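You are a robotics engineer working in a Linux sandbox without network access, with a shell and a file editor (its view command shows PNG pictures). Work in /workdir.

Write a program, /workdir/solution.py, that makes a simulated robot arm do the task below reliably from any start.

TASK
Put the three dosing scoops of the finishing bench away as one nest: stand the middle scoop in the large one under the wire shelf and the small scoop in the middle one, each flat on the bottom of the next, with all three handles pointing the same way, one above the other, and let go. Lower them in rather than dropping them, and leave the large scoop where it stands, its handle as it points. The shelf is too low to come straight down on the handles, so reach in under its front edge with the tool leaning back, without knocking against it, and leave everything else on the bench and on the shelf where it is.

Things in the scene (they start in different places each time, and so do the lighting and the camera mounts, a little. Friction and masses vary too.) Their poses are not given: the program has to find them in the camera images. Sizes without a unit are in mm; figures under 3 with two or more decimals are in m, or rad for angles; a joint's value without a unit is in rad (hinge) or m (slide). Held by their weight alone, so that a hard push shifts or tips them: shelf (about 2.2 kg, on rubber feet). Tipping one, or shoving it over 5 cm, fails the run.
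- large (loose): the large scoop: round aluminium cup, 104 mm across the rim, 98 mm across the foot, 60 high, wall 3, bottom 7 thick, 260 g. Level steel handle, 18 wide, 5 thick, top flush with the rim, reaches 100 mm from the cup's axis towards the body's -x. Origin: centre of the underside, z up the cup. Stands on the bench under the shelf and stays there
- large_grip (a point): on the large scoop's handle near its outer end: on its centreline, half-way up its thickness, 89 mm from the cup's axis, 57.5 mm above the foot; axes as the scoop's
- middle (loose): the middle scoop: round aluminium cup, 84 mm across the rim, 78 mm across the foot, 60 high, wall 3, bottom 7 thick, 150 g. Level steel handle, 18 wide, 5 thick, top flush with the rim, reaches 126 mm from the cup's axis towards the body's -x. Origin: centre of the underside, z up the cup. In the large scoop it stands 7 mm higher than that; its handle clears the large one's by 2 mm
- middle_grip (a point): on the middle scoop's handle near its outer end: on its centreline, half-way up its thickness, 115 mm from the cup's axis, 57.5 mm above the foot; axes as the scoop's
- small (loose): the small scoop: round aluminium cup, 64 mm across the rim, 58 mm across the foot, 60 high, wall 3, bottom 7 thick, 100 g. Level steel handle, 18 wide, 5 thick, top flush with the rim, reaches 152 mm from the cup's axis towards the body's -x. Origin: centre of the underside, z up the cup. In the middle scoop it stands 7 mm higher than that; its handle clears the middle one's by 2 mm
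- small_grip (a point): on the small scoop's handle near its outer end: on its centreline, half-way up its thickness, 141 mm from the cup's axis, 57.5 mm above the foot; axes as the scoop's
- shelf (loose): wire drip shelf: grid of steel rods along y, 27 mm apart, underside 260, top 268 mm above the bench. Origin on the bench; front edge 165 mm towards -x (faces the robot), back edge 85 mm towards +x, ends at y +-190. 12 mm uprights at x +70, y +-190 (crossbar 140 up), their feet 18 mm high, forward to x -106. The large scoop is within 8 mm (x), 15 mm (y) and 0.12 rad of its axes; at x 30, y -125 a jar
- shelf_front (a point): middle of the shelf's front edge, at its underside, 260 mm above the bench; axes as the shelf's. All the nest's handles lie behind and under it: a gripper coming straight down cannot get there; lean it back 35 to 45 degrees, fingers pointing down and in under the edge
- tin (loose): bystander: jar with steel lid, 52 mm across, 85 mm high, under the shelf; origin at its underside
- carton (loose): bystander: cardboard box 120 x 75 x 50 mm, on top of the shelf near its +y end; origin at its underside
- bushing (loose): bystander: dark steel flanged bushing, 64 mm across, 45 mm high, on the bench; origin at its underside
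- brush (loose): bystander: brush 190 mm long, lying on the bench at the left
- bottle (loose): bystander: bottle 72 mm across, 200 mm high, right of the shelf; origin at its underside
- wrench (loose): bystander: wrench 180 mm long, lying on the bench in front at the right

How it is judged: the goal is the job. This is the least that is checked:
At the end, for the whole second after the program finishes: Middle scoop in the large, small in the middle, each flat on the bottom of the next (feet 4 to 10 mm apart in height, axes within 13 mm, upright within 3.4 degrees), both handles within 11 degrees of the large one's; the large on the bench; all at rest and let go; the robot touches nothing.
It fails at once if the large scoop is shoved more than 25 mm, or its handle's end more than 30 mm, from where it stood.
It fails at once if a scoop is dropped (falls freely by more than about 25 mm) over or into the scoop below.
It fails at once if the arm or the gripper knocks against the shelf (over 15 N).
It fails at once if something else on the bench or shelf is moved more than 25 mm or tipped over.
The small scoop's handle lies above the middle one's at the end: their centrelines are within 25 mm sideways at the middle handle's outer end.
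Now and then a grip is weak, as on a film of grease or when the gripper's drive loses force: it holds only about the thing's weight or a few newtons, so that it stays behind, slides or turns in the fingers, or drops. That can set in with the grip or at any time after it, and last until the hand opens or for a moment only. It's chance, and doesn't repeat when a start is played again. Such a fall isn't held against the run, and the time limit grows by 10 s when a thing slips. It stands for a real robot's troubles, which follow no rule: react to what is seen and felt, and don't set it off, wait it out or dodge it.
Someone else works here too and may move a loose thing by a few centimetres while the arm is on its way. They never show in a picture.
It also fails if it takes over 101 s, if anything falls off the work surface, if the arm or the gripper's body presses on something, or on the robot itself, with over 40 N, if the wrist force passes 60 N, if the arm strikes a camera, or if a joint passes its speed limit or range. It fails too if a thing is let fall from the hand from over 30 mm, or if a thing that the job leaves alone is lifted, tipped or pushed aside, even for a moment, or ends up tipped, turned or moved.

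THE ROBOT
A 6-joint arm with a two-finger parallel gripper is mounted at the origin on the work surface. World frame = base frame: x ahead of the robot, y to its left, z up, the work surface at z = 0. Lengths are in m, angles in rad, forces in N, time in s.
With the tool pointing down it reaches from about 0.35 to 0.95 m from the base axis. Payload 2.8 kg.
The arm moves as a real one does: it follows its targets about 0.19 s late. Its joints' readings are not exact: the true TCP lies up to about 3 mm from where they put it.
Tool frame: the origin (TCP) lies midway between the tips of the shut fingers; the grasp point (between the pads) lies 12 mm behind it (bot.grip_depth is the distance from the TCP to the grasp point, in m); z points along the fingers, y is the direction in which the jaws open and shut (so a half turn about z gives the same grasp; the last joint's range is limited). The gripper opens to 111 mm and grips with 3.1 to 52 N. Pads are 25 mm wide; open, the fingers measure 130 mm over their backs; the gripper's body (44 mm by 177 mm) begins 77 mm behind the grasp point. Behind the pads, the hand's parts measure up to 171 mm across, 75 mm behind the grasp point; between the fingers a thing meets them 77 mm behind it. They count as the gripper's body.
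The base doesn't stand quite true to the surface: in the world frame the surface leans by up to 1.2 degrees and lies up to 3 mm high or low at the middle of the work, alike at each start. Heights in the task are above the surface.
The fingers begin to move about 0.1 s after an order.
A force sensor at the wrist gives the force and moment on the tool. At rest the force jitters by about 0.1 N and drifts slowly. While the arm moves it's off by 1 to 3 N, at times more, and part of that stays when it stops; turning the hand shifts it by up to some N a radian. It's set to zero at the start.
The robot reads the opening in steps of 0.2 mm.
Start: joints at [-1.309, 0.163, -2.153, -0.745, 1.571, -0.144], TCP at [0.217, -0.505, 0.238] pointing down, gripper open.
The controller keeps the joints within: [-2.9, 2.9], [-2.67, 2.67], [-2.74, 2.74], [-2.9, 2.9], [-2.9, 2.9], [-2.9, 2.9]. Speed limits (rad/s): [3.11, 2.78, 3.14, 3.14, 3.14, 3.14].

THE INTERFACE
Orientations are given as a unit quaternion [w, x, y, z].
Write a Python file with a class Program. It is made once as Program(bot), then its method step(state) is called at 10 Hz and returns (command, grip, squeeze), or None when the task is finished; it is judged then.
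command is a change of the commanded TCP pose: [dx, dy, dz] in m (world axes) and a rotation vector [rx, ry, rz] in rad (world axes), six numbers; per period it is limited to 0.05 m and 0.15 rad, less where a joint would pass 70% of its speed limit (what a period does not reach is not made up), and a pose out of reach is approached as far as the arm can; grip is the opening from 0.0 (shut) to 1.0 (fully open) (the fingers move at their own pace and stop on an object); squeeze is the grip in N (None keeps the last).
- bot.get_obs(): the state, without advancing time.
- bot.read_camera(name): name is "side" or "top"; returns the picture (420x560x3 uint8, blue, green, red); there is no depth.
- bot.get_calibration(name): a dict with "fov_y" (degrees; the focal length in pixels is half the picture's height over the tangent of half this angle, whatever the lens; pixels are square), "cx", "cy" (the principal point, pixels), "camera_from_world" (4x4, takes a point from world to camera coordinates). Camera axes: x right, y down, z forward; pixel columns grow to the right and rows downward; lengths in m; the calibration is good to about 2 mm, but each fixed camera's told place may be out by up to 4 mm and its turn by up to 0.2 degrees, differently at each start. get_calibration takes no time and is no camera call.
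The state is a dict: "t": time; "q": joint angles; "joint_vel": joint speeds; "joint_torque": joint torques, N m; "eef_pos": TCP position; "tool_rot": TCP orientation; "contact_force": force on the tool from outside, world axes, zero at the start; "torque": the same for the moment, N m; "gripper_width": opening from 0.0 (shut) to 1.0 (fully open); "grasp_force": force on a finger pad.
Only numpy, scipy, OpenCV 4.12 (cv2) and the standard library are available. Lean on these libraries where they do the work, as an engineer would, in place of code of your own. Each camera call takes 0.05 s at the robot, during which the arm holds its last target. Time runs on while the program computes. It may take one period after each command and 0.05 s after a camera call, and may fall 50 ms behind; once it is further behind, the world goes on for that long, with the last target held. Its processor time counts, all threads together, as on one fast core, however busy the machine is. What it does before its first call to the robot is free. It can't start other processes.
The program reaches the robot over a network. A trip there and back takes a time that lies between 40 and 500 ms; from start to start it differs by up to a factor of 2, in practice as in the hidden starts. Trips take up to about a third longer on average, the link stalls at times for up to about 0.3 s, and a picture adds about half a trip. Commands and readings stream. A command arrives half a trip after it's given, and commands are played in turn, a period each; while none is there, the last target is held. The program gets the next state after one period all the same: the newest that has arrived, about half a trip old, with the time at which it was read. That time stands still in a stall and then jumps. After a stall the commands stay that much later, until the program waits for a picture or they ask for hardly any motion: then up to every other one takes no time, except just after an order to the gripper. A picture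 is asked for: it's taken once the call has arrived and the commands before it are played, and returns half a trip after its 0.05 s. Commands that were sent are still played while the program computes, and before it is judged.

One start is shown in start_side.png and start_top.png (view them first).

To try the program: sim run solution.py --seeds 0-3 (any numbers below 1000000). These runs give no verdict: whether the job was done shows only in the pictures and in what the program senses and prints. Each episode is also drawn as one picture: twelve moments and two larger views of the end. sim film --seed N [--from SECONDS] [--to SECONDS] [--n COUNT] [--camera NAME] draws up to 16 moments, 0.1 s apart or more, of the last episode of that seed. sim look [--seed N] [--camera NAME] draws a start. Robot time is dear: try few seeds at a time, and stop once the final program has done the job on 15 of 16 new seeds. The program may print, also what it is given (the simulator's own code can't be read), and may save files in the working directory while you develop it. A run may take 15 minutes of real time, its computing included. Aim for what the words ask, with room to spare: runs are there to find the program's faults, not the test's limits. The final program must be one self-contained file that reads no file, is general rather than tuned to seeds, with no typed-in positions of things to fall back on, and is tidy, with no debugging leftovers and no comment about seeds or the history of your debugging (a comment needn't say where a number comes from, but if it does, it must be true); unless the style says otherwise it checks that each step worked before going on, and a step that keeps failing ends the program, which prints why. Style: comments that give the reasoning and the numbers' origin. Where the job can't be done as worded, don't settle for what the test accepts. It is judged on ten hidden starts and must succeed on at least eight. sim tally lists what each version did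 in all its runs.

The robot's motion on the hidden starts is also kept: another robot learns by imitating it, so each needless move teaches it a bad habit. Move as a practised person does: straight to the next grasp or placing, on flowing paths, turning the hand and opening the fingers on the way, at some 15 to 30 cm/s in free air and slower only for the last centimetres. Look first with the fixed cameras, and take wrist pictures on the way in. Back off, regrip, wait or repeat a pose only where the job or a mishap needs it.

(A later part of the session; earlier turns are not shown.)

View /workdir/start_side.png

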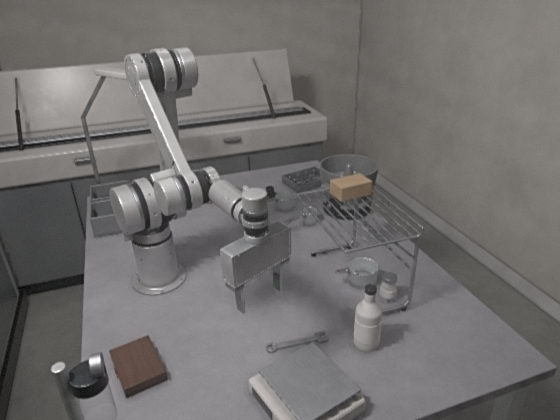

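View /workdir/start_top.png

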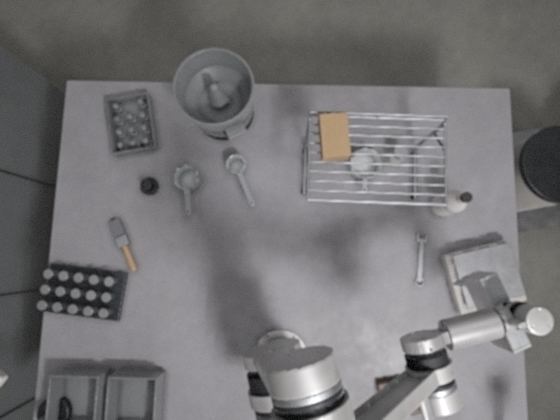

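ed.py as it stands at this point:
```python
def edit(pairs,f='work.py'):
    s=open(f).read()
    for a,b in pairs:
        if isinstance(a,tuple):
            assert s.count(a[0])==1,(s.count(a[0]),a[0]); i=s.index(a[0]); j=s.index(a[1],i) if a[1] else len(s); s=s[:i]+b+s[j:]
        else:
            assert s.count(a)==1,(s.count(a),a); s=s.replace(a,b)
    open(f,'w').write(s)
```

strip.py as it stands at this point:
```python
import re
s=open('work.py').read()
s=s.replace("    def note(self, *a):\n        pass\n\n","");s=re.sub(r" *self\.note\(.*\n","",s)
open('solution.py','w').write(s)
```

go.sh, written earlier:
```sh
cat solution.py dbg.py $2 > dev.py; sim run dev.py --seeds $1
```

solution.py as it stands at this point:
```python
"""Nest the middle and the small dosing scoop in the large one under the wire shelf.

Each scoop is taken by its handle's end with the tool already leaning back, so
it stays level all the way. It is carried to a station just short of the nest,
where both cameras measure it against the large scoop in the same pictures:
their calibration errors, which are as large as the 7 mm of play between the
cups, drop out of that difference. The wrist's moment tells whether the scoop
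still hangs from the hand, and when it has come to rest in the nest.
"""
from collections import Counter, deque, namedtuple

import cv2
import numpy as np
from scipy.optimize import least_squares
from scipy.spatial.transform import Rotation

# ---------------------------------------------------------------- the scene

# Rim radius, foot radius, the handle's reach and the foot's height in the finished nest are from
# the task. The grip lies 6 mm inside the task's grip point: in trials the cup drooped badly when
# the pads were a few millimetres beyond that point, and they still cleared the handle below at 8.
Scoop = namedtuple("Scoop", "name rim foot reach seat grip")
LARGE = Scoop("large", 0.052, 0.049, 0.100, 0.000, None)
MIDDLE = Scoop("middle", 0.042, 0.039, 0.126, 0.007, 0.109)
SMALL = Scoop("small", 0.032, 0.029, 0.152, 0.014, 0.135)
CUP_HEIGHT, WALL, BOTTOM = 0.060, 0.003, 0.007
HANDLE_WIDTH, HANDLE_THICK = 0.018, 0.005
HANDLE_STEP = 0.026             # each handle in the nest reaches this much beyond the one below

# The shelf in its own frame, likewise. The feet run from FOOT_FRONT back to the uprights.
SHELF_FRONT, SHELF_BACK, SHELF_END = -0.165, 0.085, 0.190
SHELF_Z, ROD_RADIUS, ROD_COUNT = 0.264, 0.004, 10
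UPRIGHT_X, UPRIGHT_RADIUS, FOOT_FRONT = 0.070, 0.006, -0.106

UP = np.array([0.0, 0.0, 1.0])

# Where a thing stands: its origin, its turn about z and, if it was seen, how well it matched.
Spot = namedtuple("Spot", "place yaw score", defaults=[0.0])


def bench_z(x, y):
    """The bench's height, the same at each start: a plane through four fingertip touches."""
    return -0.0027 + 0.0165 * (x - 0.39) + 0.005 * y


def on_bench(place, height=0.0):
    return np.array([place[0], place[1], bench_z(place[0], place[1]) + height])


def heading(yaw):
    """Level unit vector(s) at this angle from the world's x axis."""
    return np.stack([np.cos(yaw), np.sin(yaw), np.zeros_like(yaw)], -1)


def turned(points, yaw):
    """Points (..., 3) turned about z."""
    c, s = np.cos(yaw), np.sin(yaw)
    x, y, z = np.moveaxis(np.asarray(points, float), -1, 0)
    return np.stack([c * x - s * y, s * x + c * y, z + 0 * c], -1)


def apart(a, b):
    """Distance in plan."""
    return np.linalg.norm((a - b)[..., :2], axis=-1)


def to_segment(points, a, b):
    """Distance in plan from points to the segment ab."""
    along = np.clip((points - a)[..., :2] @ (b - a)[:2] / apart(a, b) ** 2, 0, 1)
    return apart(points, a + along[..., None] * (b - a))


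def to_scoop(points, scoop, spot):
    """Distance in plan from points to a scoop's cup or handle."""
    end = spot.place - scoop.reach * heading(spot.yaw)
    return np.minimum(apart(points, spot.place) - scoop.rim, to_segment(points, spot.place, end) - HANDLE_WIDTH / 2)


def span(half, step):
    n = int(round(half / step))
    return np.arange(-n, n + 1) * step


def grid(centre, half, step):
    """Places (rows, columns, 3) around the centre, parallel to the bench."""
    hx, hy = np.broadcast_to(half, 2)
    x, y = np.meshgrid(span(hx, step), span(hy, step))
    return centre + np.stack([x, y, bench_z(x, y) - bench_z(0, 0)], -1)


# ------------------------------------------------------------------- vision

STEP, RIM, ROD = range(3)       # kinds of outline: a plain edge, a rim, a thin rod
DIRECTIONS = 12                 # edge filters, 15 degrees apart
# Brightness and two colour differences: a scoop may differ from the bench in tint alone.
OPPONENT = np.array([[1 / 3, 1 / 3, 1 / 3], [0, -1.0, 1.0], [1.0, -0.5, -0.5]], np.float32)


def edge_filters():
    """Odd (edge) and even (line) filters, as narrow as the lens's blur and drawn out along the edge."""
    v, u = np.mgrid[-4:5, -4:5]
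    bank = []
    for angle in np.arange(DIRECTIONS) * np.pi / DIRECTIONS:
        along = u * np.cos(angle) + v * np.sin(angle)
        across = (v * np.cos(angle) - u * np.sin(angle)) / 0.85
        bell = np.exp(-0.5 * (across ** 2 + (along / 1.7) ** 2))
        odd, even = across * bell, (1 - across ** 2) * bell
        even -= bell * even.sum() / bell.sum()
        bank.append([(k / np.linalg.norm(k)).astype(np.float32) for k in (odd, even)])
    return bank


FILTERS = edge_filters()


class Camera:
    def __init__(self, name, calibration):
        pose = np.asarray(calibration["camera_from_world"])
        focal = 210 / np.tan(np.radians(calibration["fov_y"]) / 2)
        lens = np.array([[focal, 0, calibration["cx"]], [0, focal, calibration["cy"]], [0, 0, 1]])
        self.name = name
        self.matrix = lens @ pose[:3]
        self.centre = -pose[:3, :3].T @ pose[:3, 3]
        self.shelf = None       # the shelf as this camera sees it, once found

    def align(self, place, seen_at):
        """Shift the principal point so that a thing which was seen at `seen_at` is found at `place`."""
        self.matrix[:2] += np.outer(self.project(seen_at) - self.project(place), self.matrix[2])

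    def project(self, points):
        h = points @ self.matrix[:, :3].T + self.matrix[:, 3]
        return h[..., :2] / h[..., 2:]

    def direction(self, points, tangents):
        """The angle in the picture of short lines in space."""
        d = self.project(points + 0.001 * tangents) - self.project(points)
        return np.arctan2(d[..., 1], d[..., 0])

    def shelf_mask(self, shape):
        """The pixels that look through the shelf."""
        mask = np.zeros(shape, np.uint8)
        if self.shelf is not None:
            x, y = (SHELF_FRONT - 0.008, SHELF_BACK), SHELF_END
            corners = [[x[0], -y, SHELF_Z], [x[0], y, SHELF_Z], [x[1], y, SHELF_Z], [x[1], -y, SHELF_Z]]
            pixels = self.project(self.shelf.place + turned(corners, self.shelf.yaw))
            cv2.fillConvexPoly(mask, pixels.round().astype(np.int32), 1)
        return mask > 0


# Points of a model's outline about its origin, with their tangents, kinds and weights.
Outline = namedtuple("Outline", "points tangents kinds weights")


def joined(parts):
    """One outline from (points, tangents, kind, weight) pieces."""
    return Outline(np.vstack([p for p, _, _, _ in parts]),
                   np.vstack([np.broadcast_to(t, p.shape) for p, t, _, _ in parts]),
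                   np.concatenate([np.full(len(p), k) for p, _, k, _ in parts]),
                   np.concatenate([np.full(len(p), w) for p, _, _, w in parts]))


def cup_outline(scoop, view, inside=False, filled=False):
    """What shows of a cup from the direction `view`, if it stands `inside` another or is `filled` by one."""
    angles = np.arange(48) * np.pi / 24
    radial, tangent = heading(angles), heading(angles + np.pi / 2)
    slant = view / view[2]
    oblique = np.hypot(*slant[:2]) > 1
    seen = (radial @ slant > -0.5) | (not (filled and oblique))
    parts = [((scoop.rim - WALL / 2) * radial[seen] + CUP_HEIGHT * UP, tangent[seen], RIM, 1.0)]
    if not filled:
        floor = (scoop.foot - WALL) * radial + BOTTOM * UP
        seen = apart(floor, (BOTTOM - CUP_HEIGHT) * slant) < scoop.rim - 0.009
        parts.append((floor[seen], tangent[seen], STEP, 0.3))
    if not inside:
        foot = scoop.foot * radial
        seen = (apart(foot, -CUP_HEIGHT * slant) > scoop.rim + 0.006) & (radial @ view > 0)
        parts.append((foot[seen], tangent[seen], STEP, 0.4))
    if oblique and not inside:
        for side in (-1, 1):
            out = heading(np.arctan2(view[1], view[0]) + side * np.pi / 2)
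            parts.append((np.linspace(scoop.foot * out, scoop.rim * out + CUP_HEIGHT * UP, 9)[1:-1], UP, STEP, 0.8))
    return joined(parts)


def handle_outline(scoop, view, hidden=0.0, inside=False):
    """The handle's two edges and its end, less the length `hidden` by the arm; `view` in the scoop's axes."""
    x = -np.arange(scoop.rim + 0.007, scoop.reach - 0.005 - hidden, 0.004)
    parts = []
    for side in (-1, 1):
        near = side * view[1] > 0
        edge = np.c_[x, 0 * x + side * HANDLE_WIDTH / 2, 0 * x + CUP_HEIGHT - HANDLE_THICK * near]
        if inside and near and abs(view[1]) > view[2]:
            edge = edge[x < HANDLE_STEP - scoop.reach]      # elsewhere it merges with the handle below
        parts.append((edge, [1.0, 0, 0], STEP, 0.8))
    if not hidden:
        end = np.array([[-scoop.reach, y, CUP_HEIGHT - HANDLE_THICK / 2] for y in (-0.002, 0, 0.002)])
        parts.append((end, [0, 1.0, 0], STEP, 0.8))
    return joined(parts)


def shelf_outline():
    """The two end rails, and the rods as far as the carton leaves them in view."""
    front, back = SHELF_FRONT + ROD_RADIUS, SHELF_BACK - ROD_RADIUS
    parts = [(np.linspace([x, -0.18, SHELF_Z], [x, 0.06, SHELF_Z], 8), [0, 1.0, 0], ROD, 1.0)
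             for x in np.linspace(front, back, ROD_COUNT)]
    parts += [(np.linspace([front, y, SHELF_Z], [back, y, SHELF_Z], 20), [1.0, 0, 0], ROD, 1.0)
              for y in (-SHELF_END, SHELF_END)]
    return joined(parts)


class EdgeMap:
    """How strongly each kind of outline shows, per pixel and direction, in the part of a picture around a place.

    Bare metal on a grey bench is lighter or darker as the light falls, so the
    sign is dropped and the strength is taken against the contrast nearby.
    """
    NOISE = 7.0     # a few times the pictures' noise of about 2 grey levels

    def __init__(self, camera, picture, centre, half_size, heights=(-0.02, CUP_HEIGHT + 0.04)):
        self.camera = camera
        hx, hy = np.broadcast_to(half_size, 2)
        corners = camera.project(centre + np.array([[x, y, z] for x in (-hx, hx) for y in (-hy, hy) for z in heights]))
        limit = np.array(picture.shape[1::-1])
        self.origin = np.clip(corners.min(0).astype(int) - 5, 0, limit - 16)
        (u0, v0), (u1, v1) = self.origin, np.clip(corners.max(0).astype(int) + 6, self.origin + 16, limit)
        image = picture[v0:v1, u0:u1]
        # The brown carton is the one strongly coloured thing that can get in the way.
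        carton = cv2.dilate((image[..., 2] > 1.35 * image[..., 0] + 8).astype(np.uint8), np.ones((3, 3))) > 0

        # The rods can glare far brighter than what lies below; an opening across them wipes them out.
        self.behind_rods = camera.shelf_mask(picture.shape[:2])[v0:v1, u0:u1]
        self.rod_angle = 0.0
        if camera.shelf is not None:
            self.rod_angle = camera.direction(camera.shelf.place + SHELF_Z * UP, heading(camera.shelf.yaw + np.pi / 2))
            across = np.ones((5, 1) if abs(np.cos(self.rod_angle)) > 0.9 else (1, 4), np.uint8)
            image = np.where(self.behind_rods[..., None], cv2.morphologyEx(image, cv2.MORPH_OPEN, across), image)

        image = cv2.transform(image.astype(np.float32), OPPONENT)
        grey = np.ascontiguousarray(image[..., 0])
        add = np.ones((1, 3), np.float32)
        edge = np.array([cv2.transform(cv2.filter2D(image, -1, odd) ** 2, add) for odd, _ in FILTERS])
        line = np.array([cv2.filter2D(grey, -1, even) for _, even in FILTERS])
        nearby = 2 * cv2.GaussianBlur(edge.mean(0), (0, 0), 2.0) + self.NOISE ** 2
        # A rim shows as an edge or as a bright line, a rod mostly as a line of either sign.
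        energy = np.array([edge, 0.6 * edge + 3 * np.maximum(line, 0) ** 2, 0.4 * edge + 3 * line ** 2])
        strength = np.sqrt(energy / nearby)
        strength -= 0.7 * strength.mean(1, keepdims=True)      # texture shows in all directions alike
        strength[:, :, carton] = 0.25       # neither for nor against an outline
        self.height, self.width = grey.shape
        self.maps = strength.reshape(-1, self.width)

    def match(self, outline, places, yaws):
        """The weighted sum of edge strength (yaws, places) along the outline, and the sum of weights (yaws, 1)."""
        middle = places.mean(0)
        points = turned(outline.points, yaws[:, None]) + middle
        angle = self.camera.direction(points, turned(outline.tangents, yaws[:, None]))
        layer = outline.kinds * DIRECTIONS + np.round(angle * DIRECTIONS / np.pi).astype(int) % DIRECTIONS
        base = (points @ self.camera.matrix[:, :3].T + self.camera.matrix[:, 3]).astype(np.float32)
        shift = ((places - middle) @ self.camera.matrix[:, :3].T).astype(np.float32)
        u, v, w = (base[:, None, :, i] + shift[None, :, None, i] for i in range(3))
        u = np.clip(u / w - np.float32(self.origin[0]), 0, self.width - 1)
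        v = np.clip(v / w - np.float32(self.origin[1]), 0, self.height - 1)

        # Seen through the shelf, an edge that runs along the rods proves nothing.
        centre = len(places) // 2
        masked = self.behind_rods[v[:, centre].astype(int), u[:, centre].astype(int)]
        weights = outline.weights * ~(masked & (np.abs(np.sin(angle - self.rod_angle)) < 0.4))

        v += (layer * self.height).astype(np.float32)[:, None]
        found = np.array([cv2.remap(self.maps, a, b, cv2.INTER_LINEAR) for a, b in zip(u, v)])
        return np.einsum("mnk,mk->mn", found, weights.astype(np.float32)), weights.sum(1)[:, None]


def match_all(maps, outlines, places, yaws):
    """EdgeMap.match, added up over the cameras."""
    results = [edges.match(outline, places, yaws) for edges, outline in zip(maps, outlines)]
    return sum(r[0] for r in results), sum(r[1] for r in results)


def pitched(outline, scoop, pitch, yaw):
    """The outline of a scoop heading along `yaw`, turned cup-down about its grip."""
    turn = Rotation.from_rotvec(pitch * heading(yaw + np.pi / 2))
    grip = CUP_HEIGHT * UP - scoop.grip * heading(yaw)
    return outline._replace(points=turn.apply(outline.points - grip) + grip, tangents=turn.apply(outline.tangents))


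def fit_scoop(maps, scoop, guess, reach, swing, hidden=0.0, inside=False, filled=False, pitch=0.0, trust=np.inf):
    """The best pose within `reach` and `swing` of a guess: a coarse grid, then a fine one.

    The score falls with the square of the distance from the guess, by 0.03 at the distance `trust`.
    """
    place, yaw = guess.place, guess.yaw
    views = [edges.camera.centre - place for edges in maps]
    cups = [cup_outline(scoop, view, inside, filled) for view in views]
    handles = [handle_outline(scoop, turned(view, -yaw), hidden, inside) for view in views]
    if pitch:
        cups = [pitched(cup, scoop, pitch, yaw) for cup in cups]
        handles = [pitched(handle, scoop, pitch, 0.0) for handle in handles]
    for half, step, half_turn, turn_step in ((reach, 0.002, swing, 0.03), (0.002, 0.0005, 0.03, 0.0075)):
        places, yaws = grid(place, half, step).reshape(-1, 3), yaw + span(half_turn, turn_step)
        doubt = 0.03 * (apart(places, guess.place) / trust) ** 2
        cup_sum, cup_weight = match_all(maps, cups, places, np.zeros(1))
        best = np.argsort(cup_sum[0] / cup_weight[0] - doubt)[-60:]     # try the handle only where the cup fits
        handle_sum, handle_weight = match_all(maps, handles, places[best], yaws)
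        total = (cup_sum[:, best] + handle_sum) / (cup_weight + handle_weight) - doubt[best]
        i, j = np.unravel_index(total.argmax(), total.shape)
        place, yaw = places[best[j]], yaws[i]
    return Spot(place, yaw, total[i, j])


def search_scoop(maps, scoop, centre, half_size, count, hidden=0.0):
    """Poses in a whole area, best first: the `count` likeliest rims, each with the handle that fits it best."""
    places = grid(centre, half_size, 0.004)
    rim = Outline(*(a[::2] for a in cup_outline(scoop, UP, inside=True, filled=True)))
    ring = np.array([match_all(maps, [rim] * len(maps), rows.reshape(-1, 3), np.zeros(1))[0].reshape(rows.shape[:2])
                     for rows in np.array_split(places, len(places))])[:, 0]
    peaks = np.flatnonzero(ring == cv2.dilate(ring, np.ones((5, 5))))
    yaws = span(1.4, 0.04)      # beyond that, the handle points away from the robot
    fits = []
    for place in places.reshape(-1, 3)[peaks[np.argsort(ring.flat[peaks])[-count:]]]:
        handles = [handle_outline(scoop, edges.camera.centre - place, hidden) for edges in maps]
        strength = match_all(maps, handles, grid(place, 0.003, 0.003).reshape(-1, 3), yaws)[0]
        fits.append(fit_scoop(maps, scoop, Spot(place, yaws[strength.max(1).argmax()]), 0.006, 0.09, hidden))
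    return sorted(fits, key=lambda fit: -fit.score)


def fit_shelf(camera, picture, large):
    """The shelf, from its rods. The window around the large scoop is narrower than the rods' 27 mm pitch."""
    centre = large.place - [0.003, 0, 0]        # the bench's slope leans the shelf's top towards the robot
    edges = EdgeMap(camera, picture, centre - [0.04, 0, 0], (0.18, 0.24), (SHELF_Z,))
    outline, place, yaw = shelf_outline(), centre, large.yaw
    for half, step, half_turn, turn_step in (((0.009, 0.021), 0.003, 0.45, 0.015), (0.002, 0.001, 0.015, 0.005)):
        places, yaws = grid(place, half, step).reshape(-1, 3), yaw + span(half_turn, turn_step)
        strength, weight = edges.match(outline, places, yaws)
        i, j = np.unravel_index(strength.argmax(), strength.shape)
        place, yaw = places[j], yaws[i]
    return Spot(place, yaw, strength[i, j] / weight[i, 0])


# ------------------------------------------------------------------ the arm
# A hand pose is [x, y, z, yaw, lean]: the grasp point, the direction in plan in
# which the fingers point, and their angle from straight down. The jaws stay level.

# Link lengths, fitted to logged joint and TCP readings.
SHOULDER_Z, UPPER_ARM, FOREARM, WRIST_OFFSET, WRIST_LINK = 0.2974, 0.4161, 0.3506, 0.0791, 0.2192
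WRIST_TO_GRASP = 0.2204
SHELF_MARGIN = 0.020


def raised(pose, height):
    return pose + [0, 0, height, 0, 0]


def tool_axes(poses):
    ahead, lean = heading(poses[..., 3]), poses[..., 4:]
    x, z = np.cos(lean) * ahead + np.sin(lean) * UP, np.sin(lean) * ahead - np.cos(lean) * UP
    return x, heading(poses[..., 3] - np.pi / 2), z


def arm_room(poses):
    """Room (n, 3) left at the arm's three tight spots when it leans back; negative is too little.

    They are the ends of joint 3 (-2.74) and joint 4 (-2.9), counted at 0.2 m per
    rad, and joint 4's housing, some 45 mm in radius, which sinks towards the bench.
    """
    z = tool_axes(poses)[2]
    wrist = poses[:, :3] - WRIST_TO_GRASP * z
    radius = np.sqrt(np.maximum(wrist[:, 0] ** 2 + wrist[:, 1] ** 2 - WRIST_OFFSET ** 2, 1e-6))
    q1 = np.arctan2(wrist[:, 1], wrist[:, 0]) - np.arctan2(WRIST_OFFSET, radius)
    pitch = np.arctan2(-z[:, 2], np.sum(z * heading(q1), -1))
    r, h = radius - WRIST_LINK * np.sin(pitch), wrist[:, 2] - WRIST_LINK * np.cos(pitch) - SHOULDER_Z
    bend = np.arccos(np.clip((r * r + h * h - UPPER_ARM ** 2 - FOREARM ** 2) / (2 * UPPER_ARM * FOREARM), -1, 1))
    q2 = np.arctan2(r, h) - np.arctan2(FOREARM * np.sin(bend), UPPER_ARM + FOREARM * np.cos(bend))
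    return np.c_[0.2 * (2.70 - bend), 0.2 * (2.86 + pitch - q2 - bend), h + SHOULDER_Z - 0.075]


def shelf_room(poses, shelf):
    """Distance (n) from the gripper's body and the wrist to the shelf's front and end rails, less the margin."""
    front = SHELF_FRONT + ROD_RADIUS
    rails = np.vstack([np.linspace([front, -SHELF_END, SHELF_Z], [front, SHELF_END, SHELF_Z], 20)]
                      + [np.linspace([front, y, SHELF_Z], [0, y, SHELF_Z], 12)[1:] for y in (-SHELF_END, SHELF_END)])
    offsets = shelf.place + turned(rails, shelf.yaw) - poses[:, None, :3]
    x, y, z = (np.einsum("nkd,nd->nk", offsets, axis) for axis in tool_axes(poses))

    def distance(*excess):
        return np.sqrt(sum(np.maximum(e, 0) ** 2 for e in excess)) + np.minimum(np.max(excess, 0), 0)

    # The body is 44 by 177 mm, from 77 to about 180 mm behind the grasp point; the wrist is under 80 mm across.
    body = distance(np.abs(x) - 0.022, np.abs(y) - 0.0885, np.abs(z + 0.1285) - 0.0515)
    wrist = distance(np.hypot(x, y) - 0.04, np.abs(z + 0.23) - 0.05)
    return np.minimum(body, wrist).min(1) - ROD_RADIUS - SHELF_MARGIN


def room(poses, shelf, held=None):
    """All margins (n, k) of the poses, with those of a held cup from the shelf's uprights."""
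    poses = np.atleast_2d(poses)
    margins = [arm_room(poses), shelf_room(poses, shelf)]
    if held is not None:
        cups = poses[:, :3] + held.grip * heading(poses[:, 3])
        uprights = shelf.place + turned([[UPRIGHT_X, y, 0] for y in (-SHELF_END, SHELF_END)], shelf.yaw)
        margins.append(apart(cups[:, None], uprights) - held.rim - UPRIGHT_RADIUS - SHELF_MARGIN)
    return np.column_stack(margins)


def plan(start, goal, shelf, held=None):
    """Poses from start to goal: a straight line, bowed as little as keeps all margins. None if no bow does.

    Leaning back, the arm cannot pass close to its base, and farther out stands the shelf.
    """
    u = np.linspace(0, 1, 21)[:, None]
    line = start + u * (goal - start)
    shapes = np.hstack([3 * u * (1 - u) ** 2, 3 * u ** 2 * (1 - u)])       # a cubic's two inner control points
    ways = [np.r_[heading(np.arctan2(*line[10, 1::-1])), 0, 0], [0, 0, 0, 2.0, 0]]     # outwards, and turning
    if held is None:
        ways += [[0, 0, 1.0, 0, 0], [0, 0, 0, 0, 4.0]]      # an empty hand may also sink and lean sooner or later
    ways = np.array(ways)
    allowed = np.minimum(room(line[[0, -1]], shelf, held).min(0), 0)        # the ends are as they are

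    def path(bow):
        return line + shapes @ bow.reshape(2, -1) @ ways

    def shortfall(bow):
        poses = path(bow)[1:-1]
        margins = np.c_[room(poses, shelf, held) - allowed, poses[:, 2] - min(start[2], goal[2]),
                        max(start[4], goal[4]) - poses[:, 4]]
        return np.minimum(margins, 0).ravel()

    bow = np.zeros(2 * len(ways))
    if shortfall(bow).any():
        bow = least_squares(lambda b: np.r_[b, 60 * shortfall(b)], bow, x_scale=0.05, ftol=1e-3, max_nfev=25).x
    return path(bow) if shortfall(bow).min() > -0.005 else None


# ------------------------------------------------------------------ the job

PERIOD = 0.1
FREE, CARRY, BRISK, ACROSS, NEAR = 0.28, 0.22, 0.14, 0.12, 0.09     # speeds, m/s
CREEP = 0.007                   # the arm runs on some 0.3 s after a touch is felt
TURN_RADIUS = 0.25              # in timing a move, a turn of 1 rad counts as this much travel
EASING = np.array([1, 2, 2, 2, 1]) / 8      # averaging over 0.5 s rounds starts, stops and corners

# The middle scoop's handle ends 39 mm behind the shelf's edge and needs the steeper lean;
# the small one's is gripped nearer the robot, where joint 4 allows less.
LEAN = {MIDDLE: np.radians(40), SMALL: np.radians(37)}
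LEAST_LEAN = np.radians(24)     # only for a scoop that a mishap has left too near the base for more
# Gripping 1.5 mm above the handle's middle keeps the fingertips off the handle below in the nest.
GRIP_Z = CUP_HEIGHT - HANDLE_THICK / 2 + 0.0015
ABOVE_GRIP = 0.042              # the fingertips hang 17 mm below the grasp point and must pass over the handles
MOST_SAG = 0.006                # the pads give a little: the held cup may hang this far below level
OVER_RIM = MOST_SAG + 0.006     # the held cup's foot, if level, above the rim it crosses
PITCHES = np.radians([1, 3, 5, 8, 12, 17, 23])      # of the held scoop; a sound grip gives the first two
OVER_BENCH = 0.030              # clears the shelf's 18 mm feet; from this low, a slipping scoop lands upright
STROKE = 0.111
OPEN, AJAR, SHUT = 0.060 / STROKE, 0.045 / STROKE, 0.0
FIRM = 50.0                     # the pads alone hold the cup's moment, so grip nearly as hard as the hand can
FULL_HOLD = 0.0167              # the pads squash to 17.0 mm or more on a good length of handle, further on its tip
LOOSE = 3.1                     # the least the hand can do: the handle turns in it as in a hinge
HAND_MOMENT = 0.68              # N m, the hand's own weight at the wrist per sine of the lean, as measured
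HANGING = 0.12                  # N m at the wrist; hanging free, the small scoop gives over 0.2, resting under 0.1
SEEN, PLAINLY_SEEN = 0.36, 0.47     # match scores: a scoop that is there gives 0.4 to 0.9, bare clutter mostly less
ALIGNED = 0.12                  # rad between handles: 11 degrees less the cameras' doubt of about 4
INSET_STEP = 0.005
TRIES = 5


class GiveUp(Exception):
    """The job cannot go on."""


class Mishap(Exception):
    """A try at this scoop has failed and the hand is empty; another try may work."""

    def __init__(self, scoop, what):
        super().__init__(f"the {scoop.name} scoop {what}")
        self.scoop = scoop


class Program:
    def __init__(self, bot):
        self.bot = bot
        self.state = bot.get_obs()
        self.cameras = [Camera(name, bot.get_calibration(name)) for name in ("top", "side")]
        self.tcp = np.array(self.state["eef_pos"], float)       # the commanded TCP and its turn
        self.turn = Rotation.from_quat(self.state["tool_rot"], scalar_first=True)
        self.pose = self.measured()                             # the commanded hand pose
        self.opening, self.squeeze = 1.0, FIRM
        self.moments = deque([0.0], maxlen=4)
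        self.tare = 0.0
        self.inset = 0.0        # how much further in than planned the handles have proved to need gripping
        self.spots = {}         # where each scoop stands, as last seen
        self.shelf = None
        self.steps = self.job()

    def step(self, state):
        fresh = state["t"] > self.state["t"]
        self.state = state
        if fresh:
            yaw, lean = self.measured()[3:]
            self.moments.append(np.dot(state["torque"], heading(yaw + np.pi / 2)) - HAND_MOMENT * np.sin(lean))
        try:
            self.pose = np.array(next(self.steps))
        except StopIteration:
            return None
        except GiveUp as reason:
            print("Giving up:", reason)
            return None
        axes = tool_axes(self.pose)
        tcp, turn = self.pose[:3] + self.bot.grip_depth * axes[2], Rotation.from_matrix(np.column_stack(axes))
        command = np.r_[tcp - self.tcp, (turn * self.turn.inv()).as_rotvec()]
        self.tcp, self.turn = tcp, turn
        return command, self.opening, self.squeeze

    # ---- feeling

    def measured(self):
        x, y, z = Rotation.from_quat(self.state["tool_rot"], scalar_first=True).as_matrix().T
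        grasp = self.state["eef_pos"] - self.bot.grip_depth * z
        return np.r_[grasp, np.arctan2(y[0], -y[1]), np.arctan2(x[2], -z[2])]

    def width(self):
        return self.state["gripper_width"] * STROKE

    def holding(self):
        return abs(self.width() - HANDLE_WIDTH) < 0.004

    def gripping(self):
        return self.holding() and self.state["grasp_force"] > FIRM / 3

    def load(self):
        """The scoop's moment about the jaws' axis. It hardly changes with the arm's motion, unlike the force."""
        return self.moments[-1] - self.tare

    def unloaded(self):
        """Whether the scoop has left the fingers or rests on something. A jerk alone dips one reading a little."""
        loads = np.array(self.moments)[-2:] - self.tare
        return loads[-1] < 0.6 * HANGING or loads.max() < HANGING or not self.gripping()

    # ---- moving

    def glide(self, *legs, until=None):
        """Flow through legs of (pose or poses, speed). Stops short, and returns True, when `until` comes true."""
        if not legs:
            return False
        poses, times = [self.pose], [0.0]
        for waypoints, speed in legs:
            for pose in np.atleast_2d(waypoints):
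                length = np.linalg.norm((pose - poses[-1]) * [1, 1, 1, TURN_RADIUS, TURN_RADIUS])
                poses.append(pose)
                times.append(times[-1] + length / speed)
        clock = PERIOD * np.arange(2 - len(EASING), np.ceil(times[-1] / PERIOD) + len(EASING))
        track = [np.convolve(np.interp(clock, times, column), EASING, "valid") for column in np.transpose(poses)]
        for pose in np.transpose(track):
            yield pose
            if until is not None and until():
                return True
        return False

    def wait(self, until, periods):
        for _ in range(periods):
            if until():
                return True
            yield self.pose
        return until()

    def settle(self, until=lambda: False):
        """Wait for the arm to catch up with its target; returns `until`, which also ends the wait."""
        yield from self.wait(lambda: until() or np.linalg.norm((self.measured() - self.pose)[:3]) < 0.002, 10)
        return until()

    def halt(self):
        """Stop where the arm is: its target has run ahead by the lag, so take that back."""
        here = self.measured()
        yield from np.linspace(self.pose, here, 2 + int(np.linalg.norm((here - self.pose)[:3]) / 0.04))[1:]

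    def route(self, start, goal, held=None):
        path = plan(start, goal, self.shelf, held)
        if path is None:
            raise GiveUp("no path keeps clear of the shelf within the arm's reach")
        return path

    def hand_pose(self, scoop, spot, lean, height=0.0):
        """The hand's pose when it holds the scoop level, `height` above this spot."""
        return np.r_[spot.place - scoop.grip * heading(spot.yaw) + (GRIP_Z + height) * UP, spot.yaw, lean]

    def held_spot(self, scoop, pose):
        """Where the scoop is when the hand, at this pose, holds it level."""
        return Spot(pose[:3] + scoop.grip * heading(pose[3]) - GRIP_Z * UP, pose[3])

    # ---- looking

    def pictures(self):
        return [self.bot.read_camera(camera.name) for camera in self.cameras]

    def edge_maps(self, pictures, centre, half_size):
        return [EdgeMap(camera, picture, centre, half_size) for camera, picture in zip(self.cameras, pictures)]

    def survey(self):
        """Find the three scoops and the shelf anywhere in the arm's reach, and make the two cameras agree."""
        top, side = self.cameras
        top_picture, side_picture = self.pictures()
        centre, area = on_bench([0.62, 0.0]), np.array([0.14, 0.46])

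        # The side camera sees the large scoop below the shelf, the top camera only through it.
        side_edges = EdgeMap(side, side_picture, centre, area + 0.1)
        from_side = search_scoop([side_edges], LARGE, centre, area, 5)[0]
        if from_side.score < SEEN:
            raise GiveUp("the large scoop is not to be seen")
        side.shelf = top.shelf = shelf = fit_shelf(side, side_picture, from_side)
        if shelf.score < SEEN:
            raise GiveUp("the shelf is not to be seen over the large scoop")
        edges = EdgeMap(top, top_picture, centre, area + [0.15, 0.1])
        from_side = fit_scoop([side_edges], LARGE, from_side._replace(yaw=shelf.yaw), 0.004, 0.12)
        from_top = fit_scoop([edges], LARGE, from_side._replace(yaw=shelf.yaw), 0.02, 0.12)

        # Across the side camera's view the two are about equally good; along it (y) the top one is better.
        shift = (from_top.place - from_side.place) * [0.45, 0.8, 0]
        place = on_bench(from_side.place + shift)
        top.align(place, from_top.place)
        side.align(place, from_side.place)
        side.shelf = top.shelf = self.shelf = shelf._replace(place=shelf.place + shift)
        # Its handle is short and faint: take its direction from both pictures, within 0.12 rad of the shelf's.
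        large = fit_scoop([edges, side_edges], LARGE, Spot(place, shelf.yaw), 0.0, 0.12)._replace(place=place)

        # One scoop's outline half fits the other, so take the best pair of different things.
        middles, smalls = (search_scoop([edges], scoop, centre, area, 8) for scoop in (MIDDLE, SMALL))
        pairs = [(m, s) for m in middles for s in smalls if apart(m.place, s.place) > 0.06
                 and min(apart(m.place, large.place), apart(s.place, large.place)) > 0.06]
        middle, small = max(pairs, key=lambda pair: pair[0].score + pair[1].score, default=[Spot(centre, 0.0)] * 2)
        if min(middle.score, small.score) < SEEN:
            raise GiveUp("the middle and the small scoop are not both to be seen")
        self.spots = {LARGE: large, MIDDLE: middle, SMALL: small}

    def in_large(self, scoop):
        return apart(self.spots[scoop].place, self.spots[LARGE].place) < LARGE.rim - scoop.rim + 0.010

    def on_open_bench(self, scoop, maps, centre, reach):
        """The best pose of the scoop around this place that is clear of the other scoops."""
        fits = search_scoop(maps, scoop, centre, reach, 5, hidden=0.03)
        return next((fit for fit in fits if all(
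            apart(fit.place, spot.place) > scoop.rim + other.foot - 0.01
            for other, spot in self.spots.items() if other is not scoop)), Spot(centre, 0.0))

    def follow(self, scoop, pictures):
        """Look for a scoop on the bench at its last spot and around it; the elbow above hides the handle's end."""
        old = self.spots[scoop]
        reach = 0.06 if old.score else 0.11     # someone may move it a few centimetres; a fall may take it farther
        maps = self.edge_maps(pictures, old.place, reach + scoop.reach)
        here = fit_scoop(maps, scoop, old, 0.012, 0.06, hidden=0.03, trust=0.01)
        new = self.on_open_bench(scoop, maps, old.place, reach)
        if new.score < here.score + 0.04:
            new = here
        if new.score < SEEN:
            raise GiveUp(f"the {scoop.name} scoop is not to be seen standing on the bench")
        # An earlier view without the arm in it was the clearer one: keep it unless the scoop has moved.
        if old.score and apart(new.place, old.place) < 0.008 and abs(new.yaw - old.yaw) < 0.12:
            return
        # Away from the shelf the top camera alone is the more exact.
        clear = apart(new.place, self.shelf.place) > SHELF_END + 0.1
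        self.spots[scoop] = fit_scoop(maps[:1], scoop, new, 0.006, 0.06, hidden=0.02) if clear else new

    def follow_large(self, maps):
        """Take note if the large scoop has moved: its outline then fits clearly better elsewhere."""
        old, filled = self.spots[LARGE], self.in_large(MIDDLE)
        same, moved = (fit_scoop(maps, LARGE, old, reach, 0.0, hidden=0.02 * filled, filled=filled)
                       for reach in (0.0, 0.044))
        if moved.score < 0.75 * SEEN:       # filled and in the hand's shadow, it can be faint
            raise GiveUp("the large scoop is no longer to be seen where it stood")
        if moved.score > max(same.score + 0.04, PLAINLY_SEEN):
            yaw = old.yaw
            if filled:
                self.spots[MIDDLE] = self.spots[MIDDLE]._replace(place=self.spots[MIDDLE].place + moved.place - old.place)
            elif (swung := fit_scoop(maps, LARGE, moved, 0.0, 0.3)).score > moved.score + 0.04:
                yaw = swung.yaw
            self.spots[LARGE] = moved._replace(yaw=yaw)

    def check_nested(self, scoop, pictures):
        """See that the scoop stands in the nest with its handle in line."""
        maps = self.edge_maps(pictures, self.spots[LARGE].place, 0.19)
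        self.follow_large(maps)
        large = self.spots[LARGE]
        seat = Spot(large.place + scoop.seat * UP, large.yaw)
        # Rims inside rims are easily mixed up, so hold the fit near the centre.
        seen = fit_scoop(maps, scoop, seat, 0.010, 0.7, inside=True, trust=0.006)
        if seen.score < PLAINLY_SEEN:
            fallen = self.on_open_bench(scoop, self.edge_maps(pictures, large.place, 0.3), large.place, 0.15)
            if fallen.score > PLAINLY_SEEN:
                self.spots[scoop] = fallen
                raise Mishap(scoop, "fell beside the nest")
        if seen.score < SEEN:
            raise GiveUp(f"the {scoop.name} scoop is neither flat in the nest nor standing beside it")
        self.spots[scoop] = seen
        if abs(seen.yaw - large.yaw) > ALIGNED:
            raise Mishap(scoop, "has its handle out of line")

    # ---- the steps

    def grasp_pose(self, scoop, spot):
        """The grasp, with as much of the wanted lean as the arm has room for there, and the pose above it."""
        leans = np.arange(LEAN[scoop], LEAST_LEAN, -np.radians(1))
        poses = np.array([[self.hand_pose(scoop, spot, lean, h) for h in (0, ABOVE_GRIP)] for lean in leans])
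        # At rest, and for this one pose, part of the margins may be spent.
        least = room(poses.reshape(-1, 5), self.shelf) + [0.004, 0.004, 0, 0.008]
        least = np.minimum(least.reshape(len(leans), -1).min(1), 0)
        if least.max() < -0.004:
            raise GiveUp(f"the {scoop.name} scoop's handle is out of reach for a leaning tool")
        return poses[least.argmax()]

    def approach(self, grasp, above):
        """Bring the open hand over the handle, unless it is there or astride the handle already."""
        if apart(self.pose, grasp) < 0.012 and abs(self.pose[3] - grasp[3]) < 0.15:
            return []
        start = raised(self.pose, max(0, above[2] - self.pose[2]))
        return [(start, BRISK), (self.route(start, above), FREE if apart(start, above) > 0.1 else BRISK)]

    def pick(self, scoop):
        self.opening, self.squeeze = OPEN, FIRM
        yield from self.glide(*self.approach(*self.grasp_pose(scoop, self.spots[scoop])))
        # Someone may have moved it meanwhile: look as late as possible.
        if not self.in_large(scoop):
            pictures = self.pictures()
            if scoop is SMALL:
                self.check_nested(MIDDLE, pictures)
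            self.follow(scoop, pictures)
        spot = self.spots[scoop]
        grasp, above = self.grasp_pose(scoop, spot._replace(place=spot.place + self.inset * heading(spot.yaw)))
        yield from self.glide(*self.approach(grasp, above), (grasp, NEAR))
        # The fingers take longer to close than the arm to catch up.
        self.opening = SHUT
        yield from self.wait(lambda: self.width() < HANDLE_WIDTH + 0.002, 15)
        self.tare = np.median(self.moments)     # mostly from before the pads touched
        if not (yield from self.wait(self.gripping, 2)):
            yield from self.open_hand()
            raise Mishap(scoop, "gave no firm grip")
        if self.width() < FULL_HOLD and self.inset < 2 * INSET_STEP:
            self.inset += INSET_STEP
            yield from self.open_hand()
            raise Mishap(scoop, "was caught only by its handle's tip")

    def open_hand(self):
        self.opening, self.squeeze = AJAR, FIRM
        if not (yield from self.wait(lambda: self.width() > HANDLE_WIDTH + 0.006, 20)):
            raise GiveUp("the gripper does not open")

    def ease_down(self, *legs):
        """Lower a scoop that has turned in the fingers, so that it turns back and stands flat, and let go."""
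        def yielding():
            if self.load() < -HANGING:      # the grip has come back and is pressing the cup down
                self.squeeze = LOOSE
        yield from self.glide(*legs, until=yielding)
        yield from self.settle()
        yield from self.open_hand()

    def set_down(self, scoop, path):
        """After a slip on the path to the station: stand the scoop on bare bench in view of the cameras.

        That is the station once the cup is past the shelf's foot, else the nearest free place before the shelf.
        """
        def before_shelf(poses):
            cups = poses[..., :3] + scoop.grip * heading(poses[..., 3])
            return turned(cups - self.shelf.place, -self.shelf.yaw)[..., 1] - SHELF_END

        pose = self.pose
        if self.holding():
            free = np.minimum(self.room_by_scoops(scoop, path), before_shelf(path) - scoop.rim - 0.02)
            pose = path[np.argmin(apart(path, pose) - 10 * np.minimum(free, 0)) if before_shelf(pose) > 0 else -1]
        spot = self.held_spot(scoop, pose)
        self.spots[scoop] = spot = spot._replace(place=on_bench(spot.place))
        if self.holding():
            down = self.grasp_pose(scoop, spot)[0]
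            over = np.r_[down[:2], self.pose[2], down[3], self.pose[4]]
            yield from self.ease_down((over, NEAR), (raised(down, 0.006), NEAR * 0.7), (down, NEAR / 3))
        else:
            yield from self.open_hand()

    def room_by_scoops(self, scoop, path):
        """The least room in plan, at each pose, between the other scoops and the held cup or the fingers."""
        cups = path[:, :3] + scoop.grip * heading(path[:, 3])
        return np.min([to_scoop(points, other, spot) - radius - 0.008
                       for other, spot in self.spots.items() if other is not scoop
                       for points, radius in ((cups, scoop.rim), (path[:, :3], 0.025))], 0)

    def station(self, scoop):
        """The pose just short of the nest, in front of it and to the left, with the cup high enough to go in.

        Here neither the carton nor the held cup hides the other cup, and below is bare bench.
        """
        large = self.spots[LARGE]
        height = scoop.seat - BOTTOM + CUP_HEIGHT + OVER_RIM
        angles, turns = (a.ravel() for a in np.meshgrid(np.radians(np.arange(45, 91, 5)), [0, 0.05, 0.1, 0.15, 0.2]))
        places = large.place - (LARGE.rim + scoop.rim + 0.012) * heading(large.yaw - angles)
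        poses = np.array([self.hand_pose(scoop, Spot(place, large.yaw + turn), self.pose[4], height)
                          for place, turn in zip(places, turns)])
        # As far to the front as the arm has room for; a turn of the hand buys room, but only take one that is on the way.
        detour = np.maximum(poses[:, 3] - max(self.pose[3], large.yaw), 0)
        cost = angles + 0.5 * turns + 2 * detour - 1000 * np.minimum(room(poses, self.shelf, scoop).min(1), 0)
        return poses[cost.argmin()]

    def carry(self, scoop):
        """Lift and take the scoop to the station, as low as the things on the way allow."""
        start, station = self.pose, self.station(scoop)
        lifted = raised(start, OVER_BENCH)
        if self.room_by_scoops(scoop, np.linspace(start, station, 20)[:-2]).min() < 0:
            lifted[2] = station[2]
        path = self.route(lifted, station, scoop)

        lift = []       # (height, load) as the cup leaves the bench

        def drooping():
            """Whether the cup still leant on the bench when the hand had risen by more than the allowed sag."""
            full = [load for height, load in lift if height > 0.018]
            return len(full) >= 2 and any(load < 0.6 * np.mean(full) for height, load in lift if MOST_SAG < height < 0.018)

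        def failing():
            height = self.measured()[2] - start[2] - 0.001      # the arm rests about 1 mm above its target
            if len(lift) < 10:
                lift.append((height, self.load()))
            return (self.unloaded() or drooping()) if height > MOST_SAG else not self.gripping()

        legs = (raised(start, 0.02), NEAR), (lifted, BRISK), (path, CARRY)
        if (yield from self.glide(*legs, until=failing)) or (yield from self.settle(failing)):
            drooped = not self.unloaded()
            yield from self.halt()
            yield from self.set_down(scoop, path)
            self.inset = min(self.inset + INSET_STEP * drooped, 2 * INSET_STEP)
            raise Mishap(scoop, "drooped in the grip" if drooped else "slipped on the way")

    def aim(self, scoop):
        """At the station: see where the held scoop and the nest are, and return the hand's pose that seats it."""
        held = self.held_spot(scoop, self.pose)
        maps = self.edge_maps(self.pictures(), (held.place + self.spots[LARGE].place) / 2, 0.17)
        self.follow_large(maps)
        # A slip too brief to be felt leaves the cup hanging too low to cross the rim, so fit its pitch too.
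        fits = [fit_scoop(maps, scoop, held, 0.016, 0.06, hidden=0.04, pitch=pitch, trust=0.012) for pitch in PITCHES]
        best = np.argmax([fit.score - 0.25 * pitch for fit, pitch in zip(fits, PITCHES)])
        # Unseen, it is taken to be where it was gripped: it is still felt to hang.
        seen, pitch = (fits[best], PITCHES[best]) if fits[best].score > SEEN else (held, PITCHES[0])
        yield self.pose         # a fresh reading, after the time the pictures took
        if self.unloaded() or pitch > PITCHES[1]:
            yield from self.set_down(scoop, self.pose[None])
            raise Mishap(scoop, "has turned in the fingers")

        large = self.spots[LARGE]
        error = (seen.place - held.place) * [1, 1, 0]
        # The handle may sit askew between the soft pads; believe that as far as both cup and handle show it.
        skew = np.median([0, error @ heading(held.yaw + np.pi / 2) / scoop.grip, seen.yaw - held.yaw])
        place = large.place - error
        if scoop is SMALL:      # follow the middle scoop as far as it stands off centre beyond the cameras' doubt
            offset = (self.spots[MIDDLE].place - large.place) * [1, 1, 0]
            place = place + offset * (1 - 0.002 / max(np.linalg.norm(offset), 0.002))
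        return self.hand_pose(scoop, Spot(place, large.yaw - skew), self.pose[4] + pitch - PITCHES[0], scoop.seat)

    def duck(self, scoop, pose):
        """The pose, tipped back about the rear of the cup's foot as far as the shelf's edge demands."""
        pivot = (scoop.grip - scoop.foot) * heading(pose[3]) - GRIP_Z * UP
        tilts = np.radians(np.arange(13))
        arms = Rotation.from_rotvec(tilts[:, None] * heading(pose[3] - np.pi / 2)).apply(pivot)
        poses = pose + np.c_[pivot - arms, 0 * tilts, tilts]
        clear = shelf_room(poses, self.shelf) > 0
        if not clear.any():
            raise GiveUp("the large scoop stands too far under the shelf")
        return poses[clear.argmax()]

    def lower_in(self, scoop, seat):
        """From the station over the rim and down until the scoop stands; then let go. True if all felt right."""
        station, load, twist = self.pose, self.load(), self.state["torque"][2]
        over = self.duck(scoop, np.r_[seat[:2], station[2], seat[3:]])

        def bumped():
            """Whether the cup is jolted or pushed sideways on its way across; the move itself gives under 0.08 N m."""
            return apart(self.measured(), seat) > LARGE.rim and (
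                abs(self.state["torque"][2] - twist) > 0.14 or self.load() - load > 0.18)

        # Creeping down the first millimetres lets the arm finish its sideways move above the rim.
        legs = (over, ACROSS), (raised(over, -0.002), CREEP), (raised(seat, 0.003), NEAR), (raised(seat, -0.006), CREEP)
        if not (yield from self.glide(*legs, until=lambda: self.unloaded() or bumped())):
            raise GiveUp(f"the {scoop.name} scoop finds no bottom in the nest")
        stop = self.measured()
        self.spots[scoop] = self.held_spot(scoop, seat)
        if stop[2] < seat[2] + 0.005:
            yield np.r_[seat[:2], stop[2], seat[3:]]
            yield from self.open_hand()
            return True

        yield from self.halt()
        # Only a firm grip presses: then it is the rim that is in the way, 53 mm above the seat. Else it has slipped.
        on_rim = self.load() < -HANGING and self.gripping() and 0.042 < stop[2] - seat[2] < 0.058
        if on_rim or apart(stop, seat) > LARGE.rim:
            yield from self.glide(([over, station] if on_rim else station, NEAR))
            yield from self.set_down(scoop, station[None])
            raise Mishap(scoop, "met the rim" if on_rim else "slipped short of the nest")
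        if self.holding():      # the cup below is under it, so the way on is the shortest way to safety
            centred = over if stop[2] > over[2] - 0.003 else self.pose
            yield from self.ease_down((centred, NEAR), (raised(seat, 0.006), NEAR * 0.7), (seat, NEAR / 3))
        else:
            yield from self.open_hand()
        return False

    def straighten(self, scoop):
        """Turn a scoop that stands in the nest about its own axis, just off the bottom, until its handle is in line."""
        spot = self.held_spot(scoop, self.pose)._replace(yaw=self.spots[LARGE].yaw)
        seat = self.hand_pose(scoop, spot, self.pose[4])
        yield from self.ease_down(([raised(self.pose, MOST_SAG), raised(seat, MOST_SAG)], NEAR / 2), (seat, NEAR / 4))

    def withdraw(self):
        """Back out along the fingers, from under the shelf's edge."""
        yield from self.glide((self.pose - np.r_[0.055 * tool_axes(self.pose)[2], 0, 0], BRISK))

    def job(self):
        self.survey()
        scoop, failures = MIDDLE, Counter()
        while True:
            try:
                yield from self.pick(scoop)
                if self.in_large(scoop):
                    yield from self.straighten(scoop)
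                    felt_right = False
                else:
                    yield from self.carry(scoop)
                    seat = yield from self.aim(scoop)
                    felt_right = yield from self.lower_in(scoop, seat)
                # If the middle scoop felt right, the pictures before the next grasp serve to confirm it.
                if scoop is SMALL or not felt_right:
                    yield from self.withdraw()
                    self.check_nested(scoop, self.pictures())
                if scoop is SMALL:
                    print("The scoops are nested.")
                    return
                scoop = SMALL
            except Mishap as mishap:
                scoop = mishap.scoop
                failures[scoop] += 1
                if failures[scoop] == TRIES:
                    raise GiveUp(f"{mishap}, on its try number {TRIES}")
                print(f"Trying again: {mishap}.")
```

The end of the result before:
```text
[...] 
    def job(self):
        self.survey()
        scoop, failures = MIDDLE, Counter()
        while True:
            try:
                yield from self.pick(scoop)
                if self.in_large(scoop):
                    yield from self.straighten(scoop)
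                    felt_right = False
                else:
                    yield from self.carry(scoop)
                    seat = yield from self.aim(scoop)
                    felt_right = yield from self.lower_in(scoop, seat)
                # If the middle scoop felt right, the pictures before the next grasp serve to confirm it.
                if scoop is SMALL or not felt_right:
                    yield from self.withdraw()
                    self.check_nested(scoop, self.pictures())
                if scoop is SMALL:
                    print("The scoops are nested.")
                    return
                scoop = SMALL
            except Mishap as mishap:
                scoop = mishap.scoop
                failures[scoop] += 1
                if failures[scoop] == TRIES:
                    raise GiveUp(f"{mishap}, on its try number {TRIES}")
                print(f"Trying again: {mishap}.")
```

```bash
cd /workdir && cat > e9.py <<'EOF'
from ed import edit
edit([
("        if new.score < here.score + 0.04:\n",
 "        # A turn on the spot would show only in the half-hidden handle, so it needs plainer proof than a shift.\n"
 "        on_the_spot = old.score and apart(new.place, old.place) < 0.008\n"
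 "        if new.score < here.score + (0.10 if on_the_spot else 0.04):\n"),
("""# the task. The grip lies 6 mm inside the task's grip point: in trials the cup drooped badly when
# the pads were a few millimetres beyond that point, and they still cleared the handle below at 8.
""","""# the task. The grip lies 6 mm inside the task's grip point: there the pads have enough handle
# between them to keep the cup level, and in the nest they still clear the handle below.
"""),
("INSET_STEP = 0.005\n","INSET_STEP = 0.005              # a handle that was caught too near its tip is taken this much further in\n"),
("Find the three scoops and the shelf anywhere in the arm's reach, and make the two cameras agree.",
 "Search the strip of bench that a leaning tool can serve for scoops and shelf; make the cameras agree."),
("# clears the shelf's 18 mm feet; from this low, a slipping scoop lands upright","# clears the shelf's 18 mm feet, and leaves a slipping scoop little room to fall"),
("                self.spots[MIDDLE] = self.spots[MIDDLE]._replace(place=self.spots[MIDDLE].place + moved.place - old.place)\n",
 "                middle = self.spots[MIDDLE]\n                self.spots[MIDDLE] = middle._replace(place=middle.place + moved.place - old.place)\n"),
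("# As far to the front as the arm has room for; a turn of the hand buys room, but only take one that is on the way.",
 "# As far to the front as the arm has room for; a turn of the hand buys room, but should be on the way."),
("            return len(full) >= 2 and any(load < 0.6 * np.mean(full) for height, load in lift if MOST_SAG < height < 0.018)\n",
 "            early = [load for height, load in lift if MOST_SAG < height < 0.018]\n            return len(full) >= 2 and any(load < 0.6 * np.mean(full) for load in early)\n"),
])
EOF
python3 e9.py && python3 strip.py && awk 'length>120{print FILENAME": "FNR}' solution.py; python3 -m pyflakes solution.py; diff work.py solution.py | head -80; grep -n "def follow" -A24 solution.py | head -30
```

```bash
cd /workdir && sim tally; ls; cat dbg.py; cat go.sh
```

```text
650d649
<         self.note('again', scoop.name, (here.place - old.place)*1e3, round(here.score,2), (new.place - old.place)*1e3, round(new.yaw-old.yaw,3), round(new.score,2))
669d667
<         self.note('large', (moved.place - old.place)*1e3, round(moved.score,2), round(same.score,2))
689d686
<         self.note('nested', scoop.name, (seen.place - seat.place)*1e3, round(seen.yaw-seat.yaw,3), round(seen.score,2))
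844d840
<         self.note('held', scoop.name, (seen.place - held.place)*1e3, round(seen.yaw-held.yaw,3), np.round([f.score for f in fits],2), round(np.degrees(pitch)))
860,862d855
<     def note(self, *a):
<         pass
< 
890d882
<         self.note('touch', (stop - seat)[:3]*1e3, round(self.load(),2))
643:    def follow(self, scoop, pictures):
644-        """Look for a scoop on the bench at its last spot and around it; the elbow above hides the handle's end."""
645-        old = self.spots[scoop]
646-        reach = 0.06 if old.score else 0.11     # someone may move it a few centimetres; a fall may take it farther
647-        maps = self.edge_maps(pictures, old.place, reach + scoop.reach)
648-        here = fit_scoop(maps, scoop, old, 0.012, 0.06, hidden=0.03, trust=0.01)
649-        new = self.on_open_bench(scoop, maps, old.place, reach)
650-        # A turn on the spot would show only in the half-hidden handle, so it needs plainer proof than a shift.
651-        on_the_spot = old.score and apart(new.place, old.place) < 0.008
652-        if new.score < here.score + (0.10 if on_the_spot else 0.04):
653-            new = here
654-        if new.score < SEEN:
655-            raise GiveUp(f"the {scoop.name} scoop is not to be seen standing on the bench")
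656-        # An earlier view without the arm in it was the clearer one: keep it unless the scoop has moved.
657-        if old.score and apart(new.place, old.place) < 0.008 and abs(new.yaw - old.yaw) < 0.12:
658-            return
659-        # Away from the shelf the top camera alone is the more exact.
660-        clear = apart(new.place, self.shelf.place) > SHELF_END + 0.1
661-        self.spots[scoop] = fit_scoop(maps[:1], scoop, new, 0.006, 0.06, hidden=0.02) if clear else new
662-
663:    def follow_large(self, maps):
664-        """Take note if the large scoop has moved: its outline then fits clearly better elsewhere."""
665-        old, filled = self.spots[LARGE], self.in_large(MIDDLE)
666-        same, moved = (fit_scoop(maps, LARGE, old, reach, 0.0, hidden=0.02 * filled, filled=filled)
667-                       for reach in (0.0, 0.044))
668-        if moved.score < 0.75 * SEEN:       # filled and in the hand's shadow, it can be faint
669-            raise GiveUp("the large scoop is no longer to be seen where it stood")
670-        if moved.score > max(same.score + 0.04, PLAINLY_SEEN):
671-            yaw = old.yaw
672-            if filled:
```

```text
version 1, grab.py: 12 runs, on seeds 0-11; peak wrist force 0 N, highest fall 0 mm, largest shift of a thing to be left alone 0 mm
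version 2, probe.py: 1 runs, on seeds 0; peak wrist force 62 N, highest fall 0 mm, largest shift of a thing to be left alone 0 mm
version 3, probe.py: 1 runs, on seeds 0; peak wrist force 22 N, highest fall 0 mm, largest shift of a thing to be left alone 0 mm
version 4, dev.py: 1 runs, on seeds 0; peak wrist force 2 N, highest fall 0 mm, largest shift of a thing to be left alone 0 mm
version 5, dev.py: 3 runs, on seeds 0-2; peak wrist force 4 N, highest fall 0 mm, largest shift of a thing to be left alone 0 mm
version 6, dev.py: 6 runs, on seeds 3-8; peak wrist force 3 N, highest fall 0 mm, largest shift of a thing to be left alone 90 mm
version 7, dev.py: 1 runs, on seeds 4; peak wrist force 3 N, highest fall 0 mm, largest shift of a thing to be left alone 0 mm
version 8, dev.py: 1 runs, on seeds 5; peak wrist force 5 N, highest fall 0 mm, largest shift of a thing to be left alone 1 mm
version 9, dev.py: 4 runs, on seeds 4-6,8; peak wrist force 9 N, highest fall 11 mm, largest shift of a thing to be left alone 28 mm
version 10, dev.py: 4 runs, on seeds 4-6,8; peak wrist force 5 N, highest fall 0 mm, largest shift of a thing to be left alone 12 mm
version 11, dev.py: 8 runs, on seeds 12-19; peak wrist force 6 N, highest fall 0 mm, largest shift of a thing to be left alone 0 mm
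The program as it stands hasn't run.
a.png
b.png
c.png
data
dbg.py
dev.py
e9.py
ed.py
go.sh
grab.py
hl.py
ik.py
inj.py
kin.py
lg.py
logs
m_side.png
m_top.png
ov.py
pics
probe.pkl
probe.py
probe0.pkl
solution.py
st.py
start_side.png
start_top.png
strip.py
t1.py
t2.py
t3.py
t4.py
t5.py
t6.py
v.py
v2.py
vis.py
work.py
x1.py
x2.py
x3.py
z_side.png
z_top.png
zm.py


# ---- development wrapper
import pickle, os, time
np.set_printoptions(precision=4, suppress=True, linewidth=200)
_P = Program
class _Bot:
    def __init__(s, bot, p): s.b = bot; s.p = p; s.grip_depth = bot.grip_depth
    def get_obs(s): return s.b.get_obs()
    def get_calibration(s, n): return s.b.get_calibration(n)
    def read_camera(s, n):
        im = s.b.read_camera(n); s.p.pics.append((n, im, s.p.state['t'], s.p.pose.copy())); return im
_fit = fit_scoop
FITS = []
def fit_scoop(maps, scoop, *a, **k):
    r = _fit(maps, scoop, *a, **k); FITS.append((len(CUR[0].pics), scoop.name, tuple(r))); return r
CUR = []
class Program(_P):
    def __init__(s, bot):
        s.pics = []; s.log = []; CUR[:] = [s]; FITS.clear()
        s.cal = {c: bot.get_calibration(c) for c in ('top', 'side')}
        s.file = '/workdir/logs/%03d.pkl' % (int(abs(s.cal['top']['camera_from_world'][0,3])*1e8) % 1000); print(s.file); s.saved = -1
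        super().__init__(_Bot(bot, s))
    def note(s, *a): print('%.1f' % s.state['t'], *a)
    def step(s, st):
        t = time.process_time(); r = super().step(st)
        g = s.steps; names = []
        while getattr(g, "gi_frame", None) is not None: names.append(g.gi_code.co_name); g = g.gi_yieldfrom
        s.log.append(dict(st=st, pose=s.pose.copy(), meas=s.measured(), load=s.load(), cpu=time.process_time() - t, ph='/'.join(names[1:]), op=s.opening))
        if r is None or len(s.log) % 20 == 0:
            pickle.dump(dict(log=s.log, pics=s.pics, fits=FITS, cal=s.cal, cams=[c.matrix for c in s.cameras], shelf=s.shelf and tuple(s.shelf), spots={k.name: tuple(v) for k, v in s.spots.items()}), open(s.file, 'wb'))
        return r
cat work.py dbg.py $2 $3 > dev.py; sim run dev.py --seeds $1
```

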